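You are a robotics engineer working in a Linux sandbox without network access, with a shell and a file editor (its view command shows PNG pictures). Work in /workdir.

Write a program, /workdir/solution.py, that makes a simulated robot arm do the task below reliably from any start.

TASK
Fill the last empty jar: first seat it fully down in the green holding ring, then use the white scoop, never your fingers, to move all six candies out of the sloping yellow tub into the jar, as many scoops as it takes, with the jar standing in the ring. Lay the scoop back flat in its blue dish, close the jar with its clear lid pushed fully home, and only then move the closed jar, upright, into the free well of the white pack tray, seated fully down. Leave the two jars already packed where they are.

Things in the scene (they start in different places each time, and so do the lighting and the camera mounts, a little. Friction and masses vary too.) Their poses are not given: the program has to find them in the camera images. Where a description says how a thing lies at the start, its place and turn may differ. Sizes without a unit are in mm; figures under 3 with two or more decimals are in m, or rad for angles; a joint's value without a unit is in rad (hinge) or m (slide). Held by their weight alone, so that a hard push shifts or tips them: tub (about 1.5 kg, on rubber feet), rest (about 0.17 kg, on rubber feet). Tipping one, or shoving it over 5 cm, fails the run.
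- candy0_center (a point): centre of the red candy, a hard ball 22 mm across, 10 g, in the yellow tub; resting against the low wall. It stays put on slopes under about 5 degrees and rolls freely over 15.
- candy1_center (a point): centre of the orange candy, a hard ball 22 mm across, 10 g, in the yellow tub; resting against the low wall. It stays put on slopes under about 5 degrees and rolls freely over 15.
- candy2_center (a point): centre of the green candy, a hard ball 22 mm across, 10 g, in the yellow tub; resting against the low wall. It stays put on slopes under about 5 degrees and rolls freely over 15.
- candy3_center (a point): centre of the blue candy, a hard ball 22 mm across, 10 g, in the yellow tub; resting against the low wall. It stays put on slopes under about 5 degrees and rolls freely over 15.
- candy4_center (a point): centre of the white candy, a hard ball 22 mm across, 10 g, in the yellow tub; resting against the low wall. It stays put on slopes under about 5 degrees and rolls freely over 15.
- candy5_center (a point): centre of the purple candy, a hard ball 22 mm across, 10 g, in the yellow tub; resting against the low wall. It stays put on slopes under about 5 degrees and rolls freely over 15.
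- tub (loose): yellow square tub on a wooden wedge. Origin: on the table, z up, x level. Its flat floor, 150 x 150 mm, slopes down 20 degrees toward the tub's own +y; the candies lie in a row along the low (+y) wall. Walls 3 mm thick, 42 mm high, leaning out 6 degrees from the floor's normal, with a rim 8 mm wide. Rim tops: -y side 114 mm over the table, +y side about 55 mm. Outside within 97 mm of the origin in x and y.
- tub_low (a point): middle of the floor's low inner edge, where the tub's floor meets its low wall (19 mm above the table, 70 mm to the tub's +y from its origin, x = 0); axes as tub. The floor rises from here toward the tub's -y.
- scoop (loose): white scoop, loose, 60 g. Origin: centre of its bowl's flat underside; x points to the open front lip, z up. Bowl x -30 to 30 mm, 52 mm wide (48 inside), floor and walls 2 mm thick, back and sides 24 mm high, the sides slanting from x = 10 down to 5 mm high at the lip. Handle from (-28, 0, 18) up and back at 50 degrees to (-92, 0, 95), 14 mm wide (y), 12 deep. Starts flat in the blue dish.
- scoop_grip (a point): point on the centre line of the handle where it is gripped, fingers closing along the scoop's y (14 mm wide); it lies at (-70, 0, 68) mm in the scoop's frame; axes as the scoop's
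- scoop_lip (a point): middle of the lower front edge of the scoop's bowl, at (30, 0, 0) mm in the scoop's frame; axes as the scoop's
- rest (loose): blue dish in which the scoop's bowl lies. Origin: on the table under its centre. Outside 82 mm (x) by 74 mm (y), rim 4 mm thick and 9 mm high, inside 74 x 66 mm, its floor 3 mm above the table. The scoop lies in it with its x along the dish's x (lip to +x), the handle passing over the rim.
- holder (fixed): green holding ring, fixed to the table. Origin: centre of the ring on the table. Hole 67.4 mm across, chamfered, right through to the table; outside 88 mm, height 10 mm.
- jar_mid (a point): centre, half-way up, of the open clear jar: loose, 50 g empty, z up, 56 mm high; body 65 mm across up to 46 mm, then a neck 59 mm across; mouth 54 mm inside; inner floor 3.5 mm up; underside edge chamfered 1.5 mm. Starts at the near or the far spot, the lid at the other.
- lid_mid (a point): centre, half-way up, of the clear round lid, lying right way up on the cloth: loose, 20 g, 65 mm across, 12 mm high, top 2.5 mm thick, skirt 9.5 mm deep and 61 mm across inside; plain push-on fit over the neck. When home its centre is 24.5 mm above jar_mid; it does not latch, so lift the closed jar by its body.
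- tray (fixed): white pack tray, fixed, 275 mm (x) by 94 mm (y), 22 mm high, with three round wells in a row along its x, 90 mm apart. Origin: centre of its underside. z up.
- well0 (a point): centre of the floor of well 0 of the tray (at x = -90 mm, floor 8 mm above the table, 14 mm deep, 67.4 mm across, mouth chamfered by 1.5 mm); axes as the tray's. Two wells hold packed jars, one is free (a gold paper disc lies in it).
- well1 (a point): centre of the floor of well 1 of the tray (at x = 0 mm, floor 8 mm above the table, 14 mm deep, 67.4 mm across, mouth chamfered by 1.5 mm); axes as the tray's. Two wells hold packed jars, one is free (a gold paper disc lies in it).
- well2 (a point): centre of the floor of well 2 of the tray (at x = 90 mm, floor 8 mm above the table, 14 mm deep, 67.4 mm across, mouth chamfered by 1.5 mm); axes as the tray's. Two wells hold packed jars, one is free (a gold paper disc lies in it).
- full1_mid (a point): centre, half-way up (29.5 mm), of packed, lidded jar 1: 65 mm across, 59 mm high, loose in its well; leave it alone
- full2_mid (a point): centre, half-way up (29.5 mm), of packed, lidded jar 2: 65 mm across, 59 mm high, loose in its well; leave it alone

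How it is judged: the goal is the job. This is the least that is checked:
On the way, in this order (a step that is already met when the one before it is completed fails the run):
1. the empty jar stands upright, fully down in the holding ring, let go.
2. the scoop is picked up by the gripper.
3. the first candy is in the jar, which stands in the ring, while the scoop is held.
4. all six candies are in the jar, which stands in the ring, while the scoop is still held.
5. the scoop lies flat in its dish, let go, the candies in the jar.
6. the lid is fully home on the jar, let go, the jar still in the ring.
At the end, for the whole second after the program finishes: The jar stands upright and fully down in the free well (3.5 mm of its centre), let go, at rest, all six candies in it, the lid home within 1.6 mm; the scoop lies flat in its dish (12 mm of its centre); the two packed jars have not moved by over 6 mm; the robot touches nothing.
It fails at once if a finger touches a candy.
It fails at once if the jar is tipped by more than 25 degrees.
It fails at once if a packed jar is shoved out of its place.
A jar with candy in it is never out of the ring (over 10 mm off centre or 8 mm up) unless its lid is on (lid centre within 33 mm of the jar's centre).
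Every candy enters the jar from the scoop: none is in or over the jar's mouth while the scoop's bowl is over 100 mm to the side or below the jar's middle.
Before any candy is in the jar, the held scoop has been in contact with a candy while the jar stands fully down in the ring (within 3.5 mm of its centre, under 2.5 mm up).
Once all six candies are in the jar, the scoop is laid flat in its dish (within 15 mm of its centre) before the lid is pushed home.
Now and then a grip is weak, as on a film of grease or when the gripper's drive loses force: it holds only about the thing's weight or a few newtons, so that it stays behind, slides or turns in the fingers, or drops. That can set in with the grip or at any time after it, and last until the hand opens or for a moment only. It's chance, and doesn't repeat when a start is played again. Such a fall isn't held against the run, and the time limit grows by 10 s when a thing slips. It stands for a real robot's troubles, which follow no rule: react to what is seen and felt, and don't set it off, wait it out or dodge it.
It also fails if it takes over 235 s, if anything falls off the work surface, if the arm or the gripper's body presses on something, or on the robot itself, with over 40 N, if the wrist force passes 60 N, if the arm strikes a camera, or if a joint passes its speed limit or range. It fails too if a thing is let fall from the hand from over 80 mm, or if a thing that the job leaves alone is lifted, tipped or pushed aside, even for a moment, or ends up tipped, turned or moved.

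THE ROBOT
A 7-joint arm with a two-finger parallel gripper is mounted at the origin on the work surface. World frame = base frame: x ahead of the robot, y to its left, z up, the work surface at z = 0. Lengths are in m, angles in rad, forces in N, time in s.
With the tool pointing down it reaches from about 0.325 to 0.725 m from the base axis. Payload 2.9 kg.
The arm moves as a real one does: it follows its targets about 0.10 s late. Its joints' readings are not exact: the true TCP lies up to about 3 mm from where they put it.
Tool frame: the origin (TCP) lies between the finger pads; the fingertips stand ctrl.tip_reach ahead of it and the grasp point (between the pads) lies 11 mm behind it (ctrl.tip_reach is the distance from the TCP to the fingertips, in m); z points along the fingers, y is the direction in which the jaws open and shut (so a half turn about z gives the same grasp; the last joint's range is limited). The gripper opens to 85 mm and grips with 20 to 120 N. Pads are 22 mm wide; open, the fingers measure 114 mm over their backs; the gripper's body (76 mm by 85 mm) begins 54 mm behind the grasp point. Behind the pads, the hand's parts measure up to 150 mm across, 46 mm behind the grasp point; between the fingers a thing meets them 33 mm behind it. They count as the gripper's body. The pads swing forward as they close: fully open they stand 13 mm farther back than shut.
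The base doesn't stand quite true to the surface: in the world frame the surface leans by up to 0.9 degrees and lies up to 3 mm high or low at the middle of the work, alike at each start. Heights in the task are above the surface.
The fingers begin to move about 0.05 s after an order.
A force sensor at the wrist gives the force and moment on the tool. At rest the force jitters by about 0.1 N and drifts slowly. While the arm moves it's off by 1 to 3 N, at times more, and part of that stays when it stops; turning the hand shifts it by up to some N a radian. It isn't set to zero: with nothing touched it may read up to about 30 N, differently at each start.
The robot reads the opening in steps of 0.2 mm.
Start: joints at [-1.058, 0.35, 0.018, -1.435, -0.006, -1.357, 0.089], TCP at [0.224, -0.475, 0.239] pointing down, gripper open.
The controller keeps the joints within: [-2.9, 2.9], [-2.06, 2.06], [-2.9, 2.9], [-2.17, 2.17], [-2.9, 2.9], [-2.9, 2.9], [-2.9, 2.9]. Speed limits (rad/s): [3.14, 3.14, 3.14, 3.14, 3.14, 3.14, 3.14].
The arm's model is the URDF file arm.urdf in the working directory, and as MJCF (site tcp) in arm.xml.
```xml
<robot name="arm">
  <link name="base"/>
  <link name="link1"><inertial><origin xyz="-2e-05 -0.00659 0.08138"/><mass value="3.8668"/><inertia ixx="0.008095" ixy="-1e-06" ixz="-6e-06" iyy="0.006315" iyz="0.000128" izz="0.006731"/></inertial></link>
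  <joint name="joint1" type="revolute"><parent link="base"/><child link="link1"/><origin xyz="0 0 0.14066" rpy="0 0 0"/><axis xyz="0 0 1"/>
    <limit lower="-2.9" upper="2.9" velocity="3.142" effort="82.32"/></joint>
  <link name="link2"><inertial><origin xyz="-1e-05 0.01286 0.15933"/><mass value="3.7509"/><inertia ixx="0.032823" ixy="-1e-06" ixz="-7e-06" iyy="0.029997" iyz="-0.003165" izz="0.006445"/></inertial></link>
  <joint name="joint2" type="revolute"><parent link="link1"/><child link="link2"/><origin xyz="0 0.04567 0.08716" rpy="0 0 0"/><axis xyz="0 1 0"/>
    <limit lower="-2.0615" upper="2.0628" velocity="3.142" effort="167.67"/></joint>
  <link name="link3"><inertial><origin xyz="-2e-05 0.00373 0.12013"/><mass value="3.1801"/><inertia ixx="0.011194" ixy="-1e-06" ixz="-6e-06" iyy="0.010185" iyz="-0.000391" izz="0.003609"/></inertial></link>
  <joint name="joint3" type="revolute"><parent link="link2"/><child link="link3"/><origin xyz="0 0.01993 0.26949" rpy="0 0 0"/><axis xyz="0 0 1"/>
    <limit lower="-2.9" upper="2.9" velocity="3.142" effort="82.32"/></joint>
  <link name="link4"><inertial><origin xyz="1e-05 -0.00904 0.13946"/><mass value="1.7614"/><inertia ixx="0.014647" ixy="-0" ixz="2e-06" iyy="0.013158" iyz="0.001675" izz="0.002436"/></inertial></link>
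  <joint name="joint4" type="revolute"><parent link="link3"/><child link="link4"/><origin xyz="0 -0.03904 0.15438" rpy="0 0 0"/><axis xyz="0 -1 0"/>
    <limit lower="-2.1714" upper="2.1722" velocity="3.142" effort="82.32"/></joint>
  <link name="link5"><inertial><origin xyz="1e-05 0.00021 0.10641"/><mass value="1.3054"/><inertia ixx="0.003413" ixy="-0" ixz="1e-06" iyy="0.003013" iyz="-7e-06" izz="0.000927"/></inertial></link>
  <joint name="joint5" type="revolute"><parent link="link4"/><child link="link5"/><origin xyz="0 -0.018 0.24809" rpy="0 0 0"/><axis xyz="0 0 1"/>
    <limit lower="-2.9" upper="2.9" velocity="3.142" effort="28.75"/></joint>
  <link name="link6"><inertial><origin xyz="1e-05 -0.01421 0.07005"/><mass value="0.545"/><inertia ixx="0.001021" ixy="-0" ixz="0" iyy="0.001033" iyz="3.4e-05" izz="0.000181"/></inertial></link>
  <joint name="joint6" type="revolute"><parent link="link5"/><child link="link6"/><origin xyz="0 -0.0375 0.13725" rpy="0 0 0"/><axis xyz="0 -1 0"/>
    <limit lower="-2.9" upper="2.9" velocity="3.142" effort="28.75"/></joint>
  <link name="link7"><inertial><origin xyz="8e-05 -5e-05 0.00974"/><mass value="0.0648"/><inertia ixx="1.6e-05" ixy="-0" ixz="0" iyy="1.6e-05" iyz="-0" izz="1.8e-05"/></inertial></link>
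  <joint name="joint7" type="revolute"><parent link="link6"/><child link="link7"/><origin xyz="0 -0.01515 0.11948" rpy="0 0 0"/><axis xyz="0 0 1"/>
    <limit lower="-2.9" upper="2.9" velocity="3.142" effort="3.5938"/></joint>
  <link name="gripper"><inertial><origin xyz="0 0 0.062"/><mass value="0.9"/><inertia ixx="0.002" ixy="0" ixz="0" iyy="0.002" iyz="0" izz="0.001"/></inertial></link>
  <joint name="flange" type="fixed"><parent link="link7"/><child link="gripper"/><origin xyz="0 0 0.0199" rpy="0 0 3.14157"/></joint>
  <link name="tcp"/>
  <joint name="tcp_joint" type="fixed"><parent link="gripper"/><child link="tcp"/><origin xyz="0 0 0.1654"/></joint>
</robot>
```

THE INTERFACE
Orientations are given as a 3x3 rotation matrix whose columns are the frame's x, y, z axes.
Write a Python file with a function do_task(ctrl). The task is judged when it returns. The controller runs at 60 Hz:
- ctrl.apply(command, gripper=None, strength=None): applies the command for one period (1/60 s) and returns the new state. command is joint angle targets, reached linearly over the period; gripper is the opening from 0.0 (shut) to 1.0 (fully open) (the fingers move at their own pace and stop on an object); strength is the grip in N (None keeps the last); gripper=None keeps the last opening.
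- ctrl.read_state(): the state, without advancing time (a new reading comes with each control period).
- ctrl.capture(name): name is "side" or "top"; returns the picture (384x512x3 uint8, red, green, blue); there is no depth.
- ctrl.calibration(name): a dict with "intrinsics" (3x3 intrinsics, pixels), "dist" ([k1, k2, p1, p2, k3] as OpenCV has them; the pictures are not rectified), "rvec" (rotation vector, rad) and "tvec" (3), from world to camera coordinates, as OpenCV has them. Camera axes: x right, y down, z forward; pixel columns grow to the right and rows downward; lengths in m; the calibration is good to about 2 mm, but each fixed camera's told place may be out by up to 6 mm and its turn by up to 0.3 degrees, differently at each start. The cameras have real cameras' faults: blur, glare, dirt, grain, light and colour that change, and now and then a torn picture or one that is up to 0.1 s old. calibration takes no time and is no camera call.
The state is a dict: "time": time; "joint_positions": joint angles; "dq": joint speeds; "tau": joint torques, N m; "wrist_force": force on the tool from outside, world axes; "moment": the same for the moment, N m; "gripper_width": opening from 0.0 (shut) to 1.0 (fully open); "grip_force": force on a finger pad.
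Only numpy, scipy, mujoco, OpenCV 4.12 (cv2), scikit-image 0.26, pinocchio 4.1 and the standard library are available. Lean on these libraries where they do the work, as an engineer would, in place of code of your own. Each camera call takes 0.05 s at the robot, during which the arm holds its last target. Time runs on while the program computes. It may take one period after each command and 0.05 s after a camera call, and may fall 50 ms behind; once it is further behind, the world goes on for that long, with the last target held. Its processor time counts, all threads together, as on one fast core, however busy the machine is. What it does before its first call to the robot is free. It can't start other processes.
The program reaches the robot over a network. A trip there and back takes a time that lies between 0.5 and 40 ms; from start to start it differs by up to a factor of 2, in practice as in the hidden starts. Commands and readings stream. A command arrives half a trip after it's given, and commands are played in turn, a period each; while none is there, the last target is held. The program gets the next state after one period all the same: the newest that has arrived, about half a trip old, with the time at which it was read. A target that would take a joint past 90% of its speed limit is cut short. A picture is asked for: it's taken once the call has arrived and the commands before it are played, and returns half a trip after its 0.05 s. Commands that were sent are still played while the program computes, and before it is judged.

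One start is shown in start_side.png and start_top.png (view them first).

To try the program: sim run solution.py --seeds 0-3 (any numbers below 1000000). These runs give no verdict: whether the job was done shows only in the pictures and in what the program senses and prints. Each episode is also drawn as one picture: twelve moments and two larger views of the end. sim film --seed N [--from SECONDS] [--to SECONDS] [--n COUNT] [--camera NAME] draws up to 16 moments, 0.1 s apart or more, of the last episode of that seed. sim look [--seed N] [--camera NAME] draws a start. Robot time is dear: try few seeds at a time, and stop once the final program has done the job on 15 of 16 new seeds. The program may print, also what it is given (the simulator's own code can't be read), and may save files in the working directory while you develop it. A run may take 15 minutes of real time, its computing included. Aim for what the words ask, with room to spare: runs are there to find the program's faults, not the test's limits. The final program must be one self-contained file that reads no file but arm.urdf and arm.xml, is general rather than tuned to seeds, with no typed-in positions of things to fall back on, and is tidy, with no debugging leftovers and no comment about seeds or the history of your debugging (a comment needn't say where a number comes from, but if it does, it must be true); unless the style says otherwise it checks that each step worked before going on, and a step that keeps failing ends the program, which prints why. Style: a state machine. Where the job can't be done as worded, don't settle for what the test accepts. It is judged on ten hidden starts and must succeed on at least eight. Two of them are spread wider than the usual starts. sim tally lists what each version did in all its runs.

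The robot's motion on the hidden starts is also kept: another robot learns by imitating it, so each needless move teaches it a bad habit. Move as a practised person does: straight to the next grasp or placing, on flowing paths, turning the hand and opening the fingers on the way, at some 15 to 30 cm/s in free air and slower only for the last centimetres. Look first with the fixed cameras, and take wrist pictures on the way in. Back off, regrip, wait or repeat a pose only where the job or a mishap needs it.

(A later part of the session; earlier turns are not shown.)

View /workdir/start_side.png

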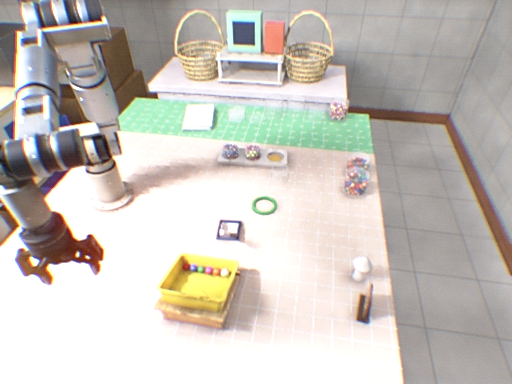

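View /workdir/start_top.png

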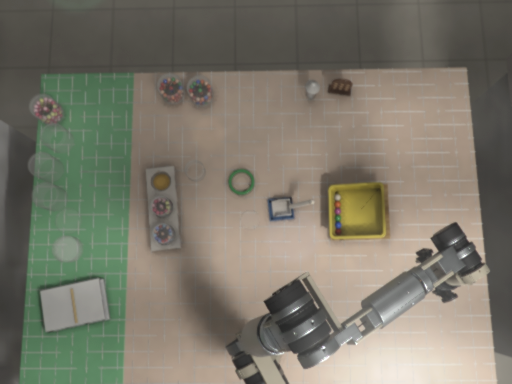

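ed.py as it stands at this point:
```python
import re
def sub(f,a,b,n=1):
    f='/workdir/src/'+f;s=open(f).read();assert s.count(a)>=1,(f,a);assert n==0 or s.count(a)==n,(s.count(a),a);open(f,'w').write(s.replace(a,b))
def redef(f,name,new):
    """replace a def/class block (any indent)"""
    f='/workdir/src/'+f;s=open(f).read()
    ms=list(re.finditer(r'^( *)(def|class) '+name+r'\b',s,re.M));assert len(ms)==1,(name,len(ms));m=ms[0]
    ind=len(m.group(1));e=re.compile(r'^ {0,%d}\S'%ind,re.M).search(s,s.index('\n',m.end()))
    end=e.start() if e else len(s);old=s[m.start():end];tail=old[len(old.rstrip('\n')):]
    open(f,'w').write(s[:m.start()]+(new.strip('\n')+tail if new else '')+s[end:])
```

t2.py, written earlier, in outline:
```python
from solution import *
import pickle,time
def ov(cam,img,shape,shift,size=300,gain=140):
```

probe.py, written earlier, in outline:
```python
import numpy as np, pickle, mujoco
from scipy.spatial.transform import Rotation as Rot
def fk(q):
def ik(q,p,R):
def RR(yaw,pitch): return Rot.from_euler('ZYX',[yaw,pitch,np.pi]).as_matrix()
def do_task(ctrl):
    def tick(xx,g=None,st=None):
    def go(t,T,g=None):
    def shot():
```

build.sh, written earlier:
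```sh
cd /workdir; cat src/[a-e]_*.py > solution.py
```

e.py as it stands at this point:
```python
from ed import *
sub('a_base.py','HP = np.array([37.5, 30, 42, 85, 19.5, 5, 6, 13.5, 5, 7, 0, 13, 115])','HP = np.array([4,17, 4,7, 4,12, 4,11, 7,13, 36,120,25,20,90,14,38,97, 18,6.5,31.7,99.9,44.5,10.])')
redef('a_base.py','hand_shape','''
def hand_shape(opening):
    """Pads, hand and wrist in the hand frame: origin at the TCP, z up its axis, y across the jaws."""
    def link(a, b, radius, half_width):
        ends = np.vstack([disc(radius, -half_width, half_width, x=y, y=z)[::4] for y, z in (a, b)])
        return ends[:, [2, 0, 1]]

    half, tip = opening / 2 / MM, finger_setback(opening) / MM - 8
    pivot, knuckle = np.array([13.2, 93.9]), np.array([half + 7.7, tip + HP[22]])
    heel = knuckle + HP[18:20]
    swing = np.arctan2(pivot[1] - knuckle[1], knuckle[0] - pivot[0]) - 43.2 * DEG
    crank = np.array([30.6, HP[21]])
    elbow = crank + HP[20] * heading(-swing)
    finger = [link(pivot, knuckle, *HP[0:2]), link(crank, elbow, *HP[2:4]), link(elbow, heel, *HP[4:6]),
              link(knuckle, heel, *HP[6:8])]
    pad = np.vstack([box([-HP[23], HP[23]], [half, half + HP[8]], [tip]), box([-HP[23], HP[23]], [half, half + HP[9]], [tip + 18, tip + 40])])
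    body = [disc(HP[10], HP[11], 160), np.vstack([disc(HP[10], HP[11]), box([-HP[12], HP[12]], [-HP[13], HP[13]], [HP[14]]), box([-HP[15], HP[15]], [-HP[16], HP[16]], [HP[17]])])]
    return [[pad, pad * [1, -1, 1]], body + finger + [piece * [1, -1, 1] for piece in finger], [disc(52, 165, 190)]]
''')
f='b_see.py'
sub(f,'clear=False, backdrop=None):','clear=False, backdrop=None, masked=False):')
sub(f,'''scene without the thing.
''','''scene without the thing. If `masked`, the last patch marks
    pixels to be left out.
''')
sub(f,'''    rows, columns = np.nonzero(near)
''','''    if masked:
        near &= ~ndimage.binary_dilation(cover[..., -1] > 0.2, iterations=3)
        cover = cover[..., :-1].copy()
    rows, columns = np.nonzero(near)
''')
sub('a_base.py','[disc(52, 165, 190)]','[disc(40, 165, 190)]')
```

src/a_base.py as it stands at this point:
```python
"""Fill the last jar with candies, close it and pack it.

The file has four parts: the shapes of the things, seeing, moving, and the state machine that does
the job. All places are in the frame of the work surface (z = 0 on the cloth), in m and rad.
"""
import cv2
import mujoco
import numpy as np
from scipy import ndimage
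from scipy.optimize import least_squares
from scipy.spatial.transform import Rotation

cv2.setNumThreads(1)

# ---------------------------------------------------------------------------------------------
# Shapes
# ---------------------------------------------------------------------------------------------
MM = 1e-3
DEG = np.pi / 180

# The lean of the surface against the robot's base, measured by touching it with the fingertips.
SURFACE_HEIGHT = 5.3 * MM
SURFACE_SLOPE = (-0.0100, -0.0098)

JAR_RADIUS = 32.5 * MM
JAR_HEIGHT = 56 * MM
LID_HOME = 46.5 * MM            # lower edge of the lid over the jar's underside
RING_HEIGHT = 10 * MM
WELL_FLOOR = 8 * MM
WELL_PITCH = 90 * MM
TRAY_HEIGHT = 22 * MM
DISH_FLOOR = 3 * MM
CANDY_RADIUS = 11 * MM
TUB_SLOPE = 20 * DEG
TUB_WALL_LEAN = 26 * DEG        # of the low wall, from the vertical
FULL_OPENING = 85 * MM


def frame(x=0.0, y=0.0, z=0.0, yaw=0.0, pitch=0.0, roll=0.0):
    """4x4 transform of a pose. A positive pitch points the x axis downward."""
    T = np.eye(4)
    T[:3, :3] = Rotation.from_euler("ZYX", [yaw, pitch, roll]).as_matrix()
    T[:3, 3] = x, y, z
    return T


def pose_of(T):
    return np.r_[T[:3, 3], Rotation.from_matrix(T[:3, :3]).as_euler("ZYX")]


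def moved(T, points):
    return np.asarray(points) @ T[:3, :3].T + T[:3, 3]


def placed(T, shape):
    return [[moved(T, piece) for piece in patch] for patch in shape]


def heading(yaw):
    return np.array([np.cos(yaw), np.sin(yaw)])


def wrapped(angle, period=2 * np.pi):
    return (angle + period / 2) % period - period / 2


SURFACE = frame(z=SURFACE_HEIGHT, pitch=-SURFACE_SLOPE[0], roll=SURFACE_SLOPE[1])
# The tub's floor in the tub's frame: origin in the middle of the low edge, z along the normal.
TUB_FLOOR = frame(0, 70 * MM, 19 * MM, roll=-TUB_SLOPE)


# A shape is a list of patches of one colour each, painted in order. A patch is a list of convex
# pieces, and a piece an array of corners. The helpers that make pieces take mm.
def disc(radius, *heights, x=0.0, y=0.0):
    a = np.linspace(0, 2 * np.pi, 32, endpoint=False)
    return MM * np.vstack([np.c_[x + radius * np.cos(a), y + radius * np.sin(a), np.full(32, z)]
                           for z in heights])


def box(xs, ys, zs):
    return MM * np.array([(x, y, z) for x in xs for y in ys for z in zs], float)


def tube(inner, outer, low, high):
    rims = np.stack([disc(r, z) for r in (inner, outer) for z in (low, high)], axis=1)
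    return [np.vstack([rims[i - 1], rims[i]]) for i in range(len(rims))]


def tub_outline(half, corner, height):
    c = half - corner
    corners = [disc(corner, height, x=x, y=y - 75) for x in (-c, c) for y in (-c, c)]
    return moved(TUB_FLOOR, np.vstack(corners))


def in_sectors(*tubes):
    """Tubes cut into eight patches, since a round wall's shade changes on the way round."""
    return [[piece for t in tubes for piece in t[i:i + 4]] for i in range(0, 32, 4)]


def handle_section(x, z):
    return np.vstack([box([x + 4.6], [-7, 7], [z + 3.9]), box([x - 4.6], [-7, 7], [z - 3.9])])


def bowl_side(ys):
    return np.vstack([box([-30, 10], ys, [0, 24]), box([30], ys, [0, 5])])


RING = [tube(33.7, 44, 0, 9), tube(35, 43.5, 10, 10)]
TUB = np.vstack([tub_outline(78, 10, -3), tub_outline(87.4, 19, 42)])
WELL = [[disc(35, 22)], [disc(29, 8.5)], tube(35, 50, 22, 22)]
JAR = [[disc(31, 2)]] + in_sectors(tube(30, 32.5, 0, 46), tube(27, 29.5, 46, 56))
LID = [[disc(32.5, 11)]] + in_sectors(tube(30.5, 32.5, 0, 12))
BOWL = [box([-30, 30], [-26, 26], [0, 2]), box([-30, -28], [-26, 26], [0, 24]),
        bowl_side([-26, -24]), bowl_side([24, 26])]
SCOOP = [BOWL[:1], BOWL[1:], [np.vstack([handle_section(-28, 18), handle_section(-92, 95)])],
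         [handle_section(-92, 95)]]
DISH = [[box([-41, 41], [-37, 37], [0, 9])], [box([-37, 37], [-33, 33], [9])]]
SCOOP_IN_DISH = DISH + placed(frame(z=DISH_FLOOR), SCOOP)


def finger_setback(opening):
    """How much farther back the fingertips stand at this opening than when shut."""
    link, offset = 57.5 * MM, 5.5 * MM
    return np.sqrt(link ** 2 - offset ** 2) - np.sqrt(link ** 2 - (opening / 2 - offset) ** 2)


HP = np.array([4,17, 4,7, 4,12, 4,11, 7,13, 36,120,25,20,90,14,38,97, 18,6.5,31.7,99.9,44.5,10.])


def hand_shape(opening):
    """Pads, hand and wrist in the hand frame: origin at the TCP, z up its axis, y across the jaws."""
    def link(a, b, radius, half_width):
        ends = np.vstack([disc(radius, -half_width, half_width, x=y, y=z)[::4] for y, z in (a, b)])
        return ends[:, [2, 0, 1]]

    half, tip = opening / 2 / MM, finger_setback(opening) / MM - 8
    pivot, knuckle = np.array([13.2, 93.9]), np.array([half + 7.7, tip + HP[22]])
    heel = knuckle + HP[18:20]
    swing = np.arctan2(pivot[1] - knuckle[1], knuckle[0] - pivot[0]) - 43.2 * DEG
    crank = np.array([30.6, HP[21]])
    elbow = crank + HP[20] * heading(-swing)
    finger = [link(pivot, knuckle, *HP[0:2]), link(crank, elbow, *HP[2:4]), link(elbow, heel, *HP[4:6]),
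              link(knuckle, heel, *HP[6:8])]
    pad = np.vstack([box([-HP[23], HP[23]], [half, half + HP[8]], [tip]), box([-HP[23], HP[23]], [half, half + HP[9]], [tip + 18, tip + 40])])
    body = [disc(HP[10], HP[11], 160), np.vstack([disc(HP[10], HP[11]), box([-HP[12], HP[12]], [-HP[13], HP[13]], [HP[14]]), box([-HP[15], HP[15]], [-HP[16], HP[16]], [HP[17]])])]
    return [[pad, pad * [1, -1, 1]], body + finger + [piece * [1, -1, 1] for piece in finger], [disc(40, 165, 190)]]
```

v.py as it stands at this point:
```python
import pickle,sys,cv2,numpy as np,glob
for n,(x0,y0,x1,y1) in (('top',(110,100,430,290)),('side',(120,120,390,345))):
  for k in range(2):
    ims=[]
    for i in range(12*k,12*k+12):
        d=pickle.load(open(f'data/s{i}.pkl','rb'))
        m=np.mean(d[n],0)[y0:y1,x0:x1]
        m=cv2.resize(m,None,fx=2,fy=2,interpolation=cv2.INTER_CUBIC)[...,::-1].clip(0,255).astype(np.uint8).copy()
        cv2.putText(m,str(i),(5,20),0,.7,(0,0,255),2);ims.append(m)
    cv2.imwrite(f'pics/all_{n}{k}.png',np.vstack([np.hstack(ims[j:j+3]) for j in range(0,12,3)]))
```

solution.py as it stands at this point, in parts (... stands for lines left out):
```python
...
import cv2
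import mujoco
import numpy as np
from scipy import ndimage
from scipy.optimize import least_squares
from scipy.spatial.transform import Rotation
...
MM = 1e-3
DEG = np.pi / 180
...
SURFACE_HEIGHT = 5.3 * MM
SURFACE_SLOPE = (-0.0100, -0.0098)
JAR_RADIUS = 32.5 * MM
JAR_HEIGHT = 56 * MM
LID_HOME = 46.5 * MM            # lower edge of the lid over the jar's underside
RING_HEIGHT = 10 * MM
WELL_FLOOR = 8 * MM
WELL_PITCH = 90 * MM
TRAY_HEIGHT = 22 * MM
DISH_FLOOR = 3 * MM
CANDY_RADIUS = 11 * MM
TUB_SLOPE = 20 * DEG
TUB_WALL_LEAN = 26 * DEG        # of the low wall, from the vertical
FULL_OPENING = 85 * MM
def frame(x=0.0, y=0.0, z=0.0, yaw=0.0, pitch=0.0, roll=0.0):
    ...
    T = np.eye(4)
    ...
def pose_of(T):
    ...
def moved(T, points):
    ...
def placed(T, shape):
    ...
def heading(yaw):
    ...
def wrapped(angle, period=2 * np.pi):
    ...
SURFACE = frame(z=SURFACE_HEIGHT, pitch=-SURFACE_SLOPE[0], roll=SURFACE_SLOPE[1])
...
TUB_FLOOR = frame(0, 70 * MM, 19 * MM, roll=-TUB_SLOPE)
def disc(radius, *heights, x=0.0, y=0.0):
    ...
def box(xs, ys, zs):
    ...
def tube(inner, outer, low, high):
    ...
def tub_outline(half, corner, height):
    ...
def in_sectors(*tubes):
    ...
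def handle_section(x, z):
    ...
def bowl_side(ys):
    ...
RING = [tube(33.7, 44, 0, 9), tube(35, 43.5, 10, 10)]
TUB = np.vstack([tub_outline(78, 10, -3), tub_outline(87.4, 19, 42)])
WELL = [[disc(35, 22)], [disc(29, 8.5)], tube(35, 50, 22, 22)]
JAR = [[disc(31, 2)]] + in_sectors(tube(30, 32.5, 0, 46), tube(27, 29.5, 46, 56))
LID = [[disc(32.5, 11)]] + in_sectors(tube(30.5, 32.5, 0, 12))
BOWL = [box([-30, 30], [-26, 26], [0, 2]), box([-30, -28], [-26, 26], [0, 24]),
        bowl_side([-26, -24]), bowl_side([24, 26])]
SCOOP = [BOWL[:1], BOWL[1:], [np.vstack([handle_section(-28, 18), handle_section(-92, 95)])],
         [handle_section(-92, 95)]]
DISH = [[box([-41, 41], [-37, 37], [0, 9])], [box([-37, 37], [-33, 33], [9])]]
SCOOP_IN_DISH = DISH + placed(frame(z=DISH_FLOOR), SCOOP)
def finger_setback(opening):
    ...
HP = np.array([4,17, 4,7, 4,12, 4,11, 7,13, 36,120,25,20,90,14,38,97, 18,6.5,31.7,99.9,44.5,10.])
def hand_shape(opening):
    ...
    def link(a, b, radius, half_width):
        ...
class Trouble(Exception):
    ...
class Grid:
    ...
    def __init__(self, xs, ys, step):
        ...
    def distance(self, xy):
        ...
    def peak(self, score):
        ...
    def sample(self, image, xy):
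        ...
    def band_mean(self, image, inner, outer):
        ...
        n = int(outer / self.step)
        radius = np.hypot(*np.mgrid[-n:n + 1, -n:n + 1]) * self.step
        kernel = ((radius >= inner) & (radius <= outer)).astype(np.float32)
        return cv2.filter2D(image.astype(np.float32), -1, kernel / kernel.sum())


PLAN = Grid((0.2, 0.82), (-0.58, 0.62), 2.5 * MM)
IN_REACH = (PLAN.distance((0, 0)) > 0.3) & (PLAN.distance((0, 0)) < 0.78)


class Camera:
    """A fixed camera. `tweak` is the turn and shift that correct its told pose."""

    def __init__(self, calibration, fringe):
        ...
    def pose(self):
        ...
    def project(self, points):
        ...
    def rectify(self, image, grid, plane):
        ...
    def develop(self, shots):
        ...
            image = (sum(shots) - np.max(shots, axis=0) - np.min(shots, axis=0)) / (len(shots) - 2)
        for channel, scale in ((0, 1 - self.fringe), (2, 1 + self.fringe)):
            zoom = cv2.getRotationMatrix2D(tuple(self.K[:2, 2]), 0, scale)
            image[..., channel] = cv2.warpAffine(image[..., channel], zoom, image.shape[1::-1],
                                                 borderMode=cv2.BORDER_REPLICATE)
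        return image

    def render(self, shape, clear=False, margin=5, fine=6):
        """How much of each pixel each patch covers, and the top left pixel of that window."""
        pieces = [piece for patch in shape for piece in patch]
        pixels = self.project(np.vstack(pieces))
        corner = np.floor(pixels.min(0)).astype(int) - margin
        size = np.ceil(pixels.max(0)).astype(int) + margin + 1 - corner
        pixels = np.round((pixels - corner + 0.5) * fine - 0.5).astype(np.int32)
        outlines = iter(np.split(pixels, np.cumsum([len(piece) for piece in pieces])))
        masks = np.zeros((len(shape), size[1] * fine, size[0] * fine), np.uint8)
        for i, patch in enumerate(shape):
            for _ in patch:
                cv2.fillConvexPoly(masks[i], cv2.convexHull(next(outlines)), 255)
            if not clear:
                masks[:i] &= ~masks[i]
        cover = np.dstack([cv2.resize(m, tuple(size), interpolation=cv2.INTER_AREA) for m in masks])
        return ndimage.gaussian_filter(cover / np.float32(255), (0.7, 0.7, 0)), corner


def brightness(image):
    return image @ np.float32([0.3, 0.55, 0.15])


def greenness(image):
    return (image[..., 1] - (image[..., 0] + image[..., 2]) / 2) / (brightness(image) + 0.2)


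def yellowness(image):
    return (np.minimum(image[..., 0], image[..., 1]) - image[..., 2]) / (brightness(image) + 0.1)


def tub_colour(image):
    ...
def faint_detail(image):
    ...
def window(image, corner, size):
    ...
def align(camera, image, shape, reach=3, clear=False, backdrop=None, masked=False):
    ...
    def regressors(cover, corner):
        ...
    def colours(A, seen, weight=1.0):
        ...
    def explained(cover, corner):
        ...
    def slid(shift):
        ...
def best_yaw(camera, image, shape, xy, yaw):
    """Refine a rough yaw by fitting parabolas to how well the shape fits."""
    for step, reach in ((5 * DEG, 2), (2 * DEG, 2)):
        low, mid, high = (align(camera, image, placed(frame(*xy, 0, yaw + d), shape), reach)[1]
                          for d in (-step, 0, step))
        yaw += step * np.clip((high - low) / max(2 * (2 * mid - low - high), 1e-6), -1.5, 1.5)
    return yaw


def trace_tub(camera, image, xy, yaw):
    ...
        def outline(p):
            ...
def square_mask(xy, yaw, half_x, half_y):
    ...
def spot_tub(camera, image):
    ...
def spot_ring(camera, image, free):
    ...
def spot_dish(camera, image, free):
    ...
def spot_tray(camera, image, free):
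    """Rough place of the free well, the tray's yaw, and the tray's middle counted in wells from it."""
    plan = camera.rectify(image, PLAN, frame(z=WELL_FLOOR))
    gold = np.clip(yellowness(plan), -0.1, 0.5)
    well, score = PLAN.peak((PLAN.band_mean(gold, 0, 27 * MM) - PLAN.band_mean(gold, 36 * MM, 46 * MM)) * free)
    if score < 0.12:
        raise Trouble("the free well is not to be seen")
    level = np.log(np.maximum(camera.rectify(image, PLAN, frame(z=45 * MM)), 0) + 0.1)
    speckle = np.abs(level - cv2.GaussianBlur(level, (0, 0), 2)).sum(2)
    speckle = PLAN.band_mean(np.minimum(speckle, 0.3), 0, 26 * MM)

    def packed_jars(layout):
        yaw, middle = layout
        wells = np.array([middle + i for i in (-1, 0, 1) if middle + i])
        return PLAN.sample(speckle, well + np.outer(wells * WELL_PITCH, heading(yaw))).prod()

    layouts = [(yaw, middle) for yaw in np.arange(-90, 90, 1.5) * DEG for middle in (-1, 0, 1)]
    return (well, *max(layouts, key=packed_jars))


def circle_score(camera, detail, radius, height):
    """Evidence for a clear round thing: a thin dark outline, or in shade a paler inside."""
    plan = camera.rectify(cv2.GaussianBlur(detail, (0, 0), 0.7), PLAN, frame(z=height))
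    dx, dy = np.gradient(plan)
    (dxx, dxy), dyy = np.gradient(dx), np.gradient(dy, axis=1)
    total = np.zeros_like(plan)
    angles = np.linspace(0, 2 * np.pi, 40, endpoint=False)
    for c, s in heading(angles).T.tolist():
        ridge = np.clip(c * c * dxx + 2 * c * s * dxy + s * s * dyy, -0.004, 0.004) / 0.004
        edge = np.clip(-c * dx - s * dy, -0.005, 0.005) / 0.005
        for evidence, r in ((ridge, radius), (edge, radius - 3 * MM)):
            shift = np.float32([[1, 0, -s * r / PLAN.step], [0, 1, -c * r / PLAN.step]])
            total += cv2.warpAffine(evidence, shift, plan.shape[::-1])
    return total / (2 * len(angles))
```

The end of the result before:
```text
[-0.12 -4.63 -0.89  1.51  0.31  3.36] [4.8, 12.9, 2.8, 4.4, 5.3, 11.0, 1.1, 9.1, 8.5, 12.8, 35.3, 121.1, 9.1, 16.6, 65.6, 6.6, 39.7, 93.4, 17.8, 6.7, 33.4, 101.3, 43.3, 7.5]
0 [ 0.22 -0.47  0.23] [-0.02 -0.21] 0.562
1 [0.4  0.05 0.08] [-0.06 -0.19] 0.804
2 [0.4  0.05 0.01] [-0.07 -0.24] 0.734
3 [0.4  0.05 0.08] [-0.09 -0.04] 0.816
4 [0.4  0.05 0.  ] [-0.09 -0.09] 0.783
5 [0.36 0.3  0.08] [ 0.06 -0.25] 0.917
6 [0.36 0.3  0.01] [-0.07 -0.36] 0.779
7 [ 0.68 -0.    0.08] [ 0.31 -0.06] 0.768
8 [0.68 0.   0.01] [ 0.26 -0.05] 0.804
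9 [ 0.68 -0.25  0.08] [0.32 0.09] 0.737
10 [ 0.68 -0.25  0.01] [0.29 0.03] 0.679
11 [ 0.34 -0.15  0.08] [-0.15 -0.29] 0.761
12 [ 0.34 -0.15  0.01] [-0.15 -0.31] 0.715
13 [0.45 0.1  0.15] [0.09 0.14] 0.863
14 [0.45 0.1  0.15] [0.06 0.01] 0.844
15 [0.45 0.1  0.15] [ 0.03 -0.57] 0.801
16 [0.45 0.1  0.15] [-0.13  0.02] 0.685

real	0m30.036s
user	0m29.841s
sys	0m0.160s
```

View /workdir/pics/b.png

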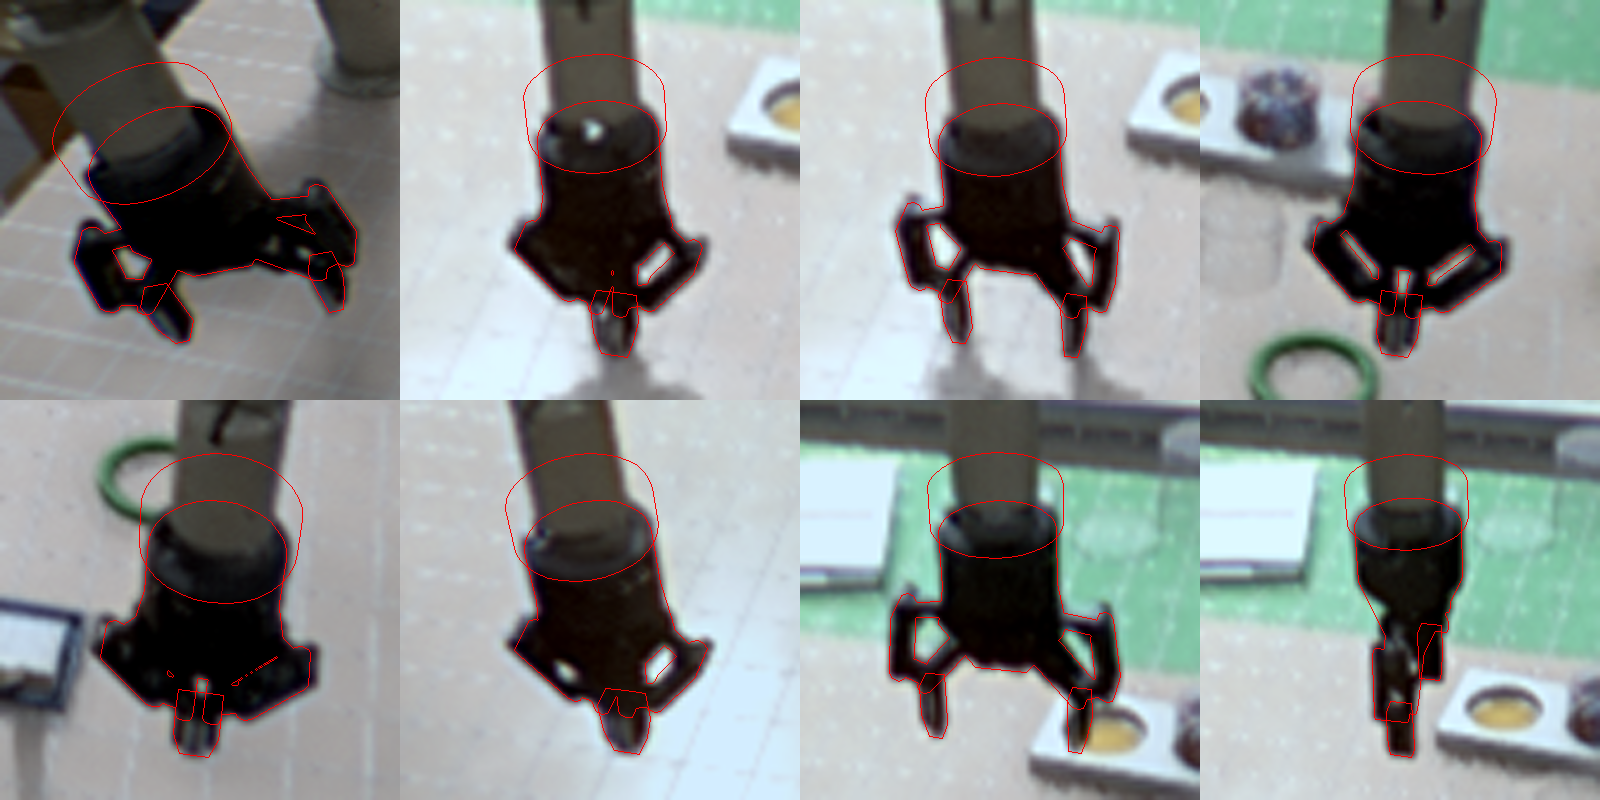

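```bash
cd /workdir; cat > e.py <<'E'
from ed import *
import re
s=open('src/a_base.py').read();s=re.sub(r'HP = np.array.*\n\n\n','',s);open('src/a_base.py','w').write(s)
redef('a_base.py','hand_shape','''
def hand_shape(opening):
    """The hand as it shows in pictures, in the hand frame: origin at the TCP, z up the hand's
    axis, y across the jaws. The sizes were fitted to pictures of the hand."""
    def link(a, b, radius, half_width):
        ends = np.vstack([disc(radius, -half_width, half_width, x=y, y=z)[::4] for y, z in (a, b)])
        return ends[:, [2, 0, 1]]

    half, tip = opening / 2 / MM, finger_setback(opening) / MM - 8
    pivot, crank = np.array([13.2, 93.9]), np.array([30.6, 101.3])
    knuckle = np.array([half + 7.7, tip + 43.3])
    heel = knuckle + [17.8, 6.7]
    elbow = crank + 33.4 * heading(43.2 * DEG + np.arctan2(*(knuckle - pivot)[::-1]))
    finger = [link(pivot, knuckle, 4.8, 13), link(crank, elbow, 2.8, 4.4), link(elbow, heel, 5.3, 11),
              link(knuckle, heel, 1.1, 9)]
    pad = np.vstack([box([-7.5, 7.5], [half, half + 8.5], [tip]),
                     box([-7.5, 7.5], [half, half + 12.8], [tip + 18, tip + 40])])
    palm = np.vstack([disc(35.3, 121), box([-9, 9], [-16.6, 16.6], [65.6]), box([-7, 7], [-40, 40], [93])])
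    mirror = [1, -1, 1]
    return [[pad, pad * mirror], [disc(35.3, 121, 160), palm] + finger + [p * mirror for p in finger]]
''')
sub('a_base.py','def finger_setback','''def tray_shape(middle):
    """The tray and its jars around the free well, its middle being `middle` wells along x."""
    xs = np.array([-137.5, 137.5]) + 90 * middle
    jars = [[disc(31, 22, 58, x=90 * (middle + i))] for i in (-1, 0, 1) if middle + i]
    return [[box(xs, [-47, 47], [0, 22])], [box(xs, [-47, 47], [22])], WELL[0]] + jars


def finger_setback''')
f='b_see.py'
sub(f,'masked=False','hidden=None')
sub(f,''' If `masked`, the last patch marks
    pixels to be left out.
''',''' `hidden` masks pixels to leave out.
''')
sub(f,'''    if masked:
        near &= ~ndimage.binary_dilation(cover[..., -1] > 0.2, iterations=3)
        cover = cover[..., :-1].copy()
''','''    if hidden is not None:
        near &= window(hidden, corner, size)[..., 0] == 0
    if cover[near].sum() < 0.3 * cover.sum():
        return np.zeros(2), 0.0
''')
sub(f,'    def render(','''    def silhouette(self, pieces, grow=2):
        mask = np.zeros((384, 512), np.uint8)
        for piece in pieces:
            pixels = np.clip(self.project(piece), -2000, 2000).round().astype(np.int32)
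            cv2.fillConvexPoly(mask, cv2.convexHull(pixels), 1)
        return cv2.dilate(mask, None, iterations=grow)

    def render(''')
redef(f,'greenness','''
def greenness(image):
    return np.maximum(image[..., 1] - np.maximum(image[..., 0], image[..., 2]), 0) / (brightness(image) + 0.2)
''')
sub(f,'''        for evidence, r in ((ridge, radius), (edge, radius - 3 * MM)):''','''        for evidence, r in ((ridge * faint, radius), (edge * faint, radius - 3 * MM)):''')
sub(f,'''    total = np.zeros_like(plan)
''','''    faint = cv2.dilate(np.hypot(dx, dy), np.ones((5, 5))) < 0.06
    total = np.zeros_like(plan)
''')
sub(f,'''    return (well, *max(layouts, key=packed_jars))''','''    yaw, middle = max(layouts, key=packed_jars)
    return well, best_yaw(camera, image, tray_shape(middle), well, yaw, (6 * DEG, 3 * DEG)), middle''')
sub(f,'''xy, yaw):
    """Refine a rough yaw by fitting parabolas to how well the shape fits."""
    for step, reach in ((5 * DEG, 2), (2 * DEG, 2)):''','''xy, yaw, steps):
    """Refine a rough yaw by fitting parabolas to how well the shape fits."""
    for step in steps:''')
sub(f,'yaw + d), shape), reach)[1]','yaw + d), shape), reach=1)[1]')
open('src/b_see.py','a').write('''def candy_scores(image):
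    """For each candy, how much each pixel looks like the middle of it."""
    def blob(channel):
        return cv2.GaussianBlur(channel, (0, 0), 1.8) - cv2.GaussianBlur(channel, (0, 0), 5)

    image = np.maximum(cv2.GaussianBlur(image, (0, 0), 0.6), 0) + 0.03
    hue, saturation, value = cv2.split(cv2.cvtColor(image, cv2.COLOR_RGB2HSV))
    vivid = np.clip((saturation - 0.15) / 0.25, 0, 1)
    likeness = [vivid * np.clip(2 - 2 * np.abs(wrapped(hue - middle, 360)) / width, 0, 1)
                for middle, width in CANDY_HUES]
    white = np.clip((0.42 - saturation) / 0.2, 0, 1) * np.clip(blob(image[..., 2]) / value * 6, 0, 1)
    return np.dstack([blob(channel) for channel in likeness + [white]])


class Scene:
    """Where things are. Sightings of them and of the robot's own hand are adjusted together,
    which also takes the error out of the cameras' told poses."""

    def __init__(self, ctrl, arm):
        self.ctrl, self.arm = ctrl, arm
        self.cameras = {"top": Camera(ctrl.calibration("top"), fringe=0.0),
                        "side": Camera(ctrl.calibration("side"), fringe=0.005)}
        self.xy, self.yaw = {}, {}
        self.tray_middle = 0
        self.sightings = []     # camera, thing (None for the hand), point on it, pixel, uncertainty
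        self.first_pictures = {}

    def pictures(self, count=1, names=("top", "side")):
        shots = [[self.ctrl.capture(name) for name in names] for _ in range(count)]
        return {name: self.cameras[name].develop(row) for name, row in zip(names, zip(*shots))}

    def at(self, thing):
        return frame(*self.xy[thing], 0, self.yaw.get(thing, 0))

    def note(self, name, thing, point, shift=(0, 0), sigma=0.25):
        """Record that a point on a thing shows `shift` pixels from where it is now believed to be."""
        pixel = self.cameras[name].project(point + np.r_[self.xy.get(thing, (0, 0)), 0])[0] + shift
        self.sightings.append((name, thing, np.array(point), pixel, sigma))

    def forget(self, thing):
        self.sightings = [s for s in self.sightings if s[1] != thing]

    def adjust(self):
        things = sorted({s[1] for s in self.sightings} - {None})
        told_error = np.tile([0.15 * DEG] * 3 + [3 * MM] * 3, 2)

        def errors(p):
            self.xy.update(zip(things, p[12:].reshape(-1, 2).copy()))
            out = [p[:12] / told_error]
            for (name, camera), tweak in zip(self.cameras.items(), p[:12].reshape(2, 6)):
                camera.tweak = tweak.copy()
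                _, seen, points, pixels, sigmas = zip(*(s for s in self.sightings if s[0] == name))
                points = np.array(points)
                points[:, :2] += [self.xy.get(thing, (0, 0)) for thing in seen]
                out.append(((camera.project(points) - pixels) / np.c_[list(sigmas)]).ravel())
            return np.concatenate(out)

        start = np.concatenate([c.tweak for c in self.cameras.values()] + [self.xy[t] for t in things])
        return errors(least_squares(errors, start, loss="soft_l1", f_scale=1.5, ftol=1e-3, x_scale=MM).x)

    def sight_hand(self, image, sigma):
        camera, hand = self.cameras["side"], self.arm.hand_frame()
        backdrop = self.first_pictures["side"][..., 1].copy() if self.first_pictures else None
        shift, share = align(camera, image[..., 1].copy(), placed(hand, hand_shape(self.arm.opening)), 4,
                             backdrop=backdrop, hidden=camera.silhouette([moved(hand, disc(40, 165, 230))]))
        if share > 0.3:
            self.note("side", None, moved(hand, [0, 0, 50 * MM]), shift, sigma)
        return shift, share

    def sight(self, name, thing, image, shape, reach=3, hidden=None, clear=False, enough=0.4, sigma=0.25):
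        shift, share = align(self.cameras[name], image, placed(self.at(thing), shape), reach, clear,
                             hidden=hidden)
        if share > enough:
            self.note(name, thing, [0, 0, np.vstack(shape[-1])[:, 2].mean()], shift, sigma)
        return share

    def sight_tub(self, pictures):
        yaws = []
        for name, camera in self.cameras.items():
            self.xy["tub"], self.yaw["tub"] = trace_tub(camera, pictures[name], self.xy["tub"], self.yaw["tub"])
            self.note(name, "tub", [0, 0, 75 * MM], sigma=0.35)
            yaws.append(self.yaw["tub"])
        self.yaw["tub"] = np.average(yaws, weights=[3, 1])

    def survey(self):
        """Find everything, with the arm still in its start pose."""
        self.sightings, self.first_pictures = [], {}
        pictures = self.pictures(4)
        top, image, xy, yaw = self.cameras["top"], pictures["top"], self.xy, self.yaw
        xy["tub"], yaw["tub"] = spot_tub(top, image)
        self.sight_tub(pictures)
        self.sight_hand(pictures["side"], sigma=0.8)
        self.adjust()
        xy["ring"] = spot_ring(top, image, self.free_cloth("tub"))
        xy["well"], yaw["well"], self.tray_middle = spot_tray(top, image, self.free_cloth("tub", "ring"))
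        xy["dish"], rough = spot_dish(top, image, self.free_cloth("tub", "ring", "well"))
        yaw["dish"] = best_yaw(top, image, SCOOP_IN_DISH, xy["dish"], rough, (4 * DEG, 2 * DEG))
        for name, camera in self.cameras.items():
            hidden = camera.silhouette([moved(self.at("tub"), TUB)], grow=1)
            self.sight(name, "ring", greenness(pictures[name]), RING, hidden=hidden, sigma=0.15)
            self.sight(name, "well", pictures[name], WELL)
            self.sight(name, "dish", pictures[name], SCOOP_IN_DISH, hidden=hidden, sigma=0.3)
            self.adjust()
        self.find_clear(pictures, ["jar", "lid"], self.free_cloth("tub", "ring", "well", "dish"))
        self.first_pictures = pictures

    def free_cloth(self, *things):
        """Where the middle of a further thing can be."""
        free = IN_REACH.copy()
        for thing in things:
            xy, yaw = self.xy[thing], self.yaw.get(thing, 0)
            if thing == "tub":
                free &= ~square_mask(xy, yaw, 115 * MM, 115 * MM)
            elif thing == "well":
                free &= ~square_mask(xy + self.tray_middle * WELL_PITCH * heading(yaw), yaw, 160 * MM, 70 * MM)
            else:
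                free &= PLAN.distance(xy) > 62 * MM
        return free

    def find_clear(self, pictures, things, free):
        """Find the clear jar, the clear lid, or both."""
        shapes = {"jar": JAR, "lid": LID}
        detail = {name: faint_detail(image) for name, image in pictures.items()}
        score = circle_score(self.cameras["top"], detail["top"], 31.5 * MM, 8 * MM) * free
        detail = {name: np.clip(image, -0.1, 0.06) for name, image in detail.items()}
        R, t = self.cameras["top"].pose()
        eye = -R.T @ t
        spots = []
        for _ in range(len(things) + 2):
            xy, roundness = PLAN.peak(score)
            score = score * (PLAN.distance(xy) > 58 * MM)
            spot = {}
            for thing in things:
                foot = xy + (eye[:2] - xy) * (24 * MM if thing == "jar" else 0) / eye[2]
                shares = [align(camera, detail[name], placed(frame(*foot), shapes[thing]), 1, clear=True)[1]
                          for name, camera in self.cameras.items()]
                spot[thing] = foot, roundness + sum(shares)
                if DEBUG: print("   ", thing, foot.round(3), round(roundness, 2), np.round(shares, 2))
            spots.append(spot)
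        best = max(permutations(spots, len(things)), key=lambda p: sum(s[t][1] for s, t in zip(p, things)))
        for thing, spot in zip(things, best):
            if spot[thing][1] < 0.75:
                raise Trouble(f"the {thing} is not to be seen")
            self.forget(thing)
            self.xy[thing] = spot[thing][0]
            for name, sigma in (("top", 0.2), ("side", 0.35)):
                self.sight(name, thing, detail[name], shapes[thing], 1, clear=True, enough=0.25, sigma=sigma)
        self.adjust()

    def candies_in_tub(self, pictures):
        """Places on the tub's floor of the candies in it, by colour."""
        floor = self.at("tub") @ TUB_FLOOR @ frame(z=CANDY_RADIUS)
        total, views = 0, 0
        for name, camera in self.cameras.items():
            outline = camera.project(moved(self.at("tub"), TUB)).astype(int)
            (u0, v0), (u1, v1) = np.maximum(outline.min(0), 0), outline.max(0)
            scores = np.zeros((384, 512, 6), np.float32)
            scores[v0:v1, u0:u1] = candy_scores(pictures[name][v0:v1, u0:u1])
            mouth = camera.silhouette([moved(self.at("tub"), tub_outline(78, 10, 42))], grow=0)
            in_view = camera.rectify(np.float32(mouth > camera.silhouette(self.arm.bulk())), FLOOR, floor)
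            total = total + camera.rectify(scores, FLOOR, floor) * in_view[..., None]
            views = views + in_view
        scores = total / np.maximum(views, 1)[..., None]
        if DEBUG: print(scores.max((0, 1)).round(2))
        found = {}
        while scores.max() > 0.2:
            colour = int(np.argmax(scores.max((0, 1))))
            found[colour], _ = FLOOR.peak(scores[..., colour])
            scores[FLOOR.distance(found[colour]) < 15 * MM] = scores[..., colour] = 0
        return found


''')
sub(f,'IN_REACH = (','FLOOR = Grid((-66 * MM, 66.5 * MM), (-130 * MM, -5 * MM), 1 * MM)\nIN_REACH = (')
sub(f,'< 0.78)\n','< 0.78)\nCANDY_HUES = [(355, 16), (22, 16), (130, 45), (228, 30), (310, 35)]    # middle and width, degrees\n')
sub('a_base.py','import cv2\n','from itertools import permutations\n\nimport cv2\n')
sub('a_base.py','cv2.setNumThreads(1)\n','cv2.setNumThreads(1)\nDEBUG = False\n')
E
python3 e.py; sh build.sh; export OMP_NUM_THREADS=1 OPENBLAS_NUM_THREADS=1
cat > t6.py <<'E'
from t2 import *
import solution as so,sys
from probe import fk
np.set_printoptions(precision=2,suppress=True,linewidth=220)
class C:
    def __init__(s,d): s.d=d;s.i={'top':0,'side':0}
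    def calibration(s,n): return s.d['cal'][n]
    def capture(s,n): s.i[n]+=1;return s.d[n][(s.i[n]-1)%4]
class A:
    opening=.085
    def bulk(s): return []
    def hand_frame(s):
        p,R=fk([-1.06225,.354906,.02231,-1.44142,-.000966,-1.35564,.09114]);T=np.eye(4);T[:3,:3]=R*[1,-1,-1];T[:3,3]=p;return np.linalg.inv(SURFACE)@T
if __name__=='__main__':
  ims=[]
  for i in (list(map(int,sys.argv[1:])) or range(24)):
    so.DEBUG=i in (8,11,20,19,3)
    d=pickle.load(open(f'data/s{i}.pkl','rb'));sc=Scene(C(d),A());t0=time.time();sc.survey();t1=time.time()
    e=sc.adjust();so.DEBUG=True
    print(i,round(t1-t0,2),'jar',sc.xy['jar']*1e3,'lid',sc.xy['lid']*1e3,round(sc.yaw['well']/DEG),[s[1] for s in sc.sightings if s[0]=='side'],e[24:].round(1))
    c=sc.candies_in_tub(sc.pictures());print('     ',sorted([(round(v[0]*1e3),round(v[1]*1e3)) for v in c.values()]))
    for n,cam in sc.cameras.items():
        for t,sh in (('jar',[[disc(32.5,0,46)]]),('lid',LID[:1])): ims.append(ov(cam,faint_detail(sc.first_pictures[n])*8+1,placed(sc.at(t),sh),0,130))
  sheet(ims,12)
E
python3 t6.py
```

View /workdir/pics/b.png

```text
0 1.27 jar [557.75 144.75] lid [660.9  156.04] -20 ['tub', None, 'ring', 'well', 'dish', 'jar', 'lid'] [-0.7  0.3  0.2  0.5  0.1  2.8 -0.1 -0.4  0.  -1.5  1.  -4.7 -0.1 -0.7]
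Traceback (most recent call last):
  File "/workdir/t6.py", line 21, in <module>
    c=sc.candies_in_tub(sc.pictures());print('     ',sorted([(round(v[0]*1e3),round(v[1]*1e3)) for v in c.values()]))
  File "/workdir/solution.py", line 633, in candies_in_tub
    total = total + camera.rectify(scores, FLOOR, floor) * in_view[..., None]
                    ~~~~~~~~~~~~~~^^^^^^^^^^^^^^^^^^^^^^
  File "/workdir/solution.py", line 224, in rectify
    return cv2.remap(image, *maps, cv2.INTER_CUBIC, borderMode=cv2.BORDER_REPLICATE)
           ~~~~~~~~~^^^^^^^^^^^^^^^^^^^^^^^^^^^^^^^^^^^^^^^^^^^^^^^^^^^^^^^^^^^^^^^^
cv2.error: OpenCV(4.12.0) /io/opencv/modules/imgproc/src/imgwarp.cpp:1799: error: (-215:Assertion failed) _src.channels() <= 4 in function 'remap'
```

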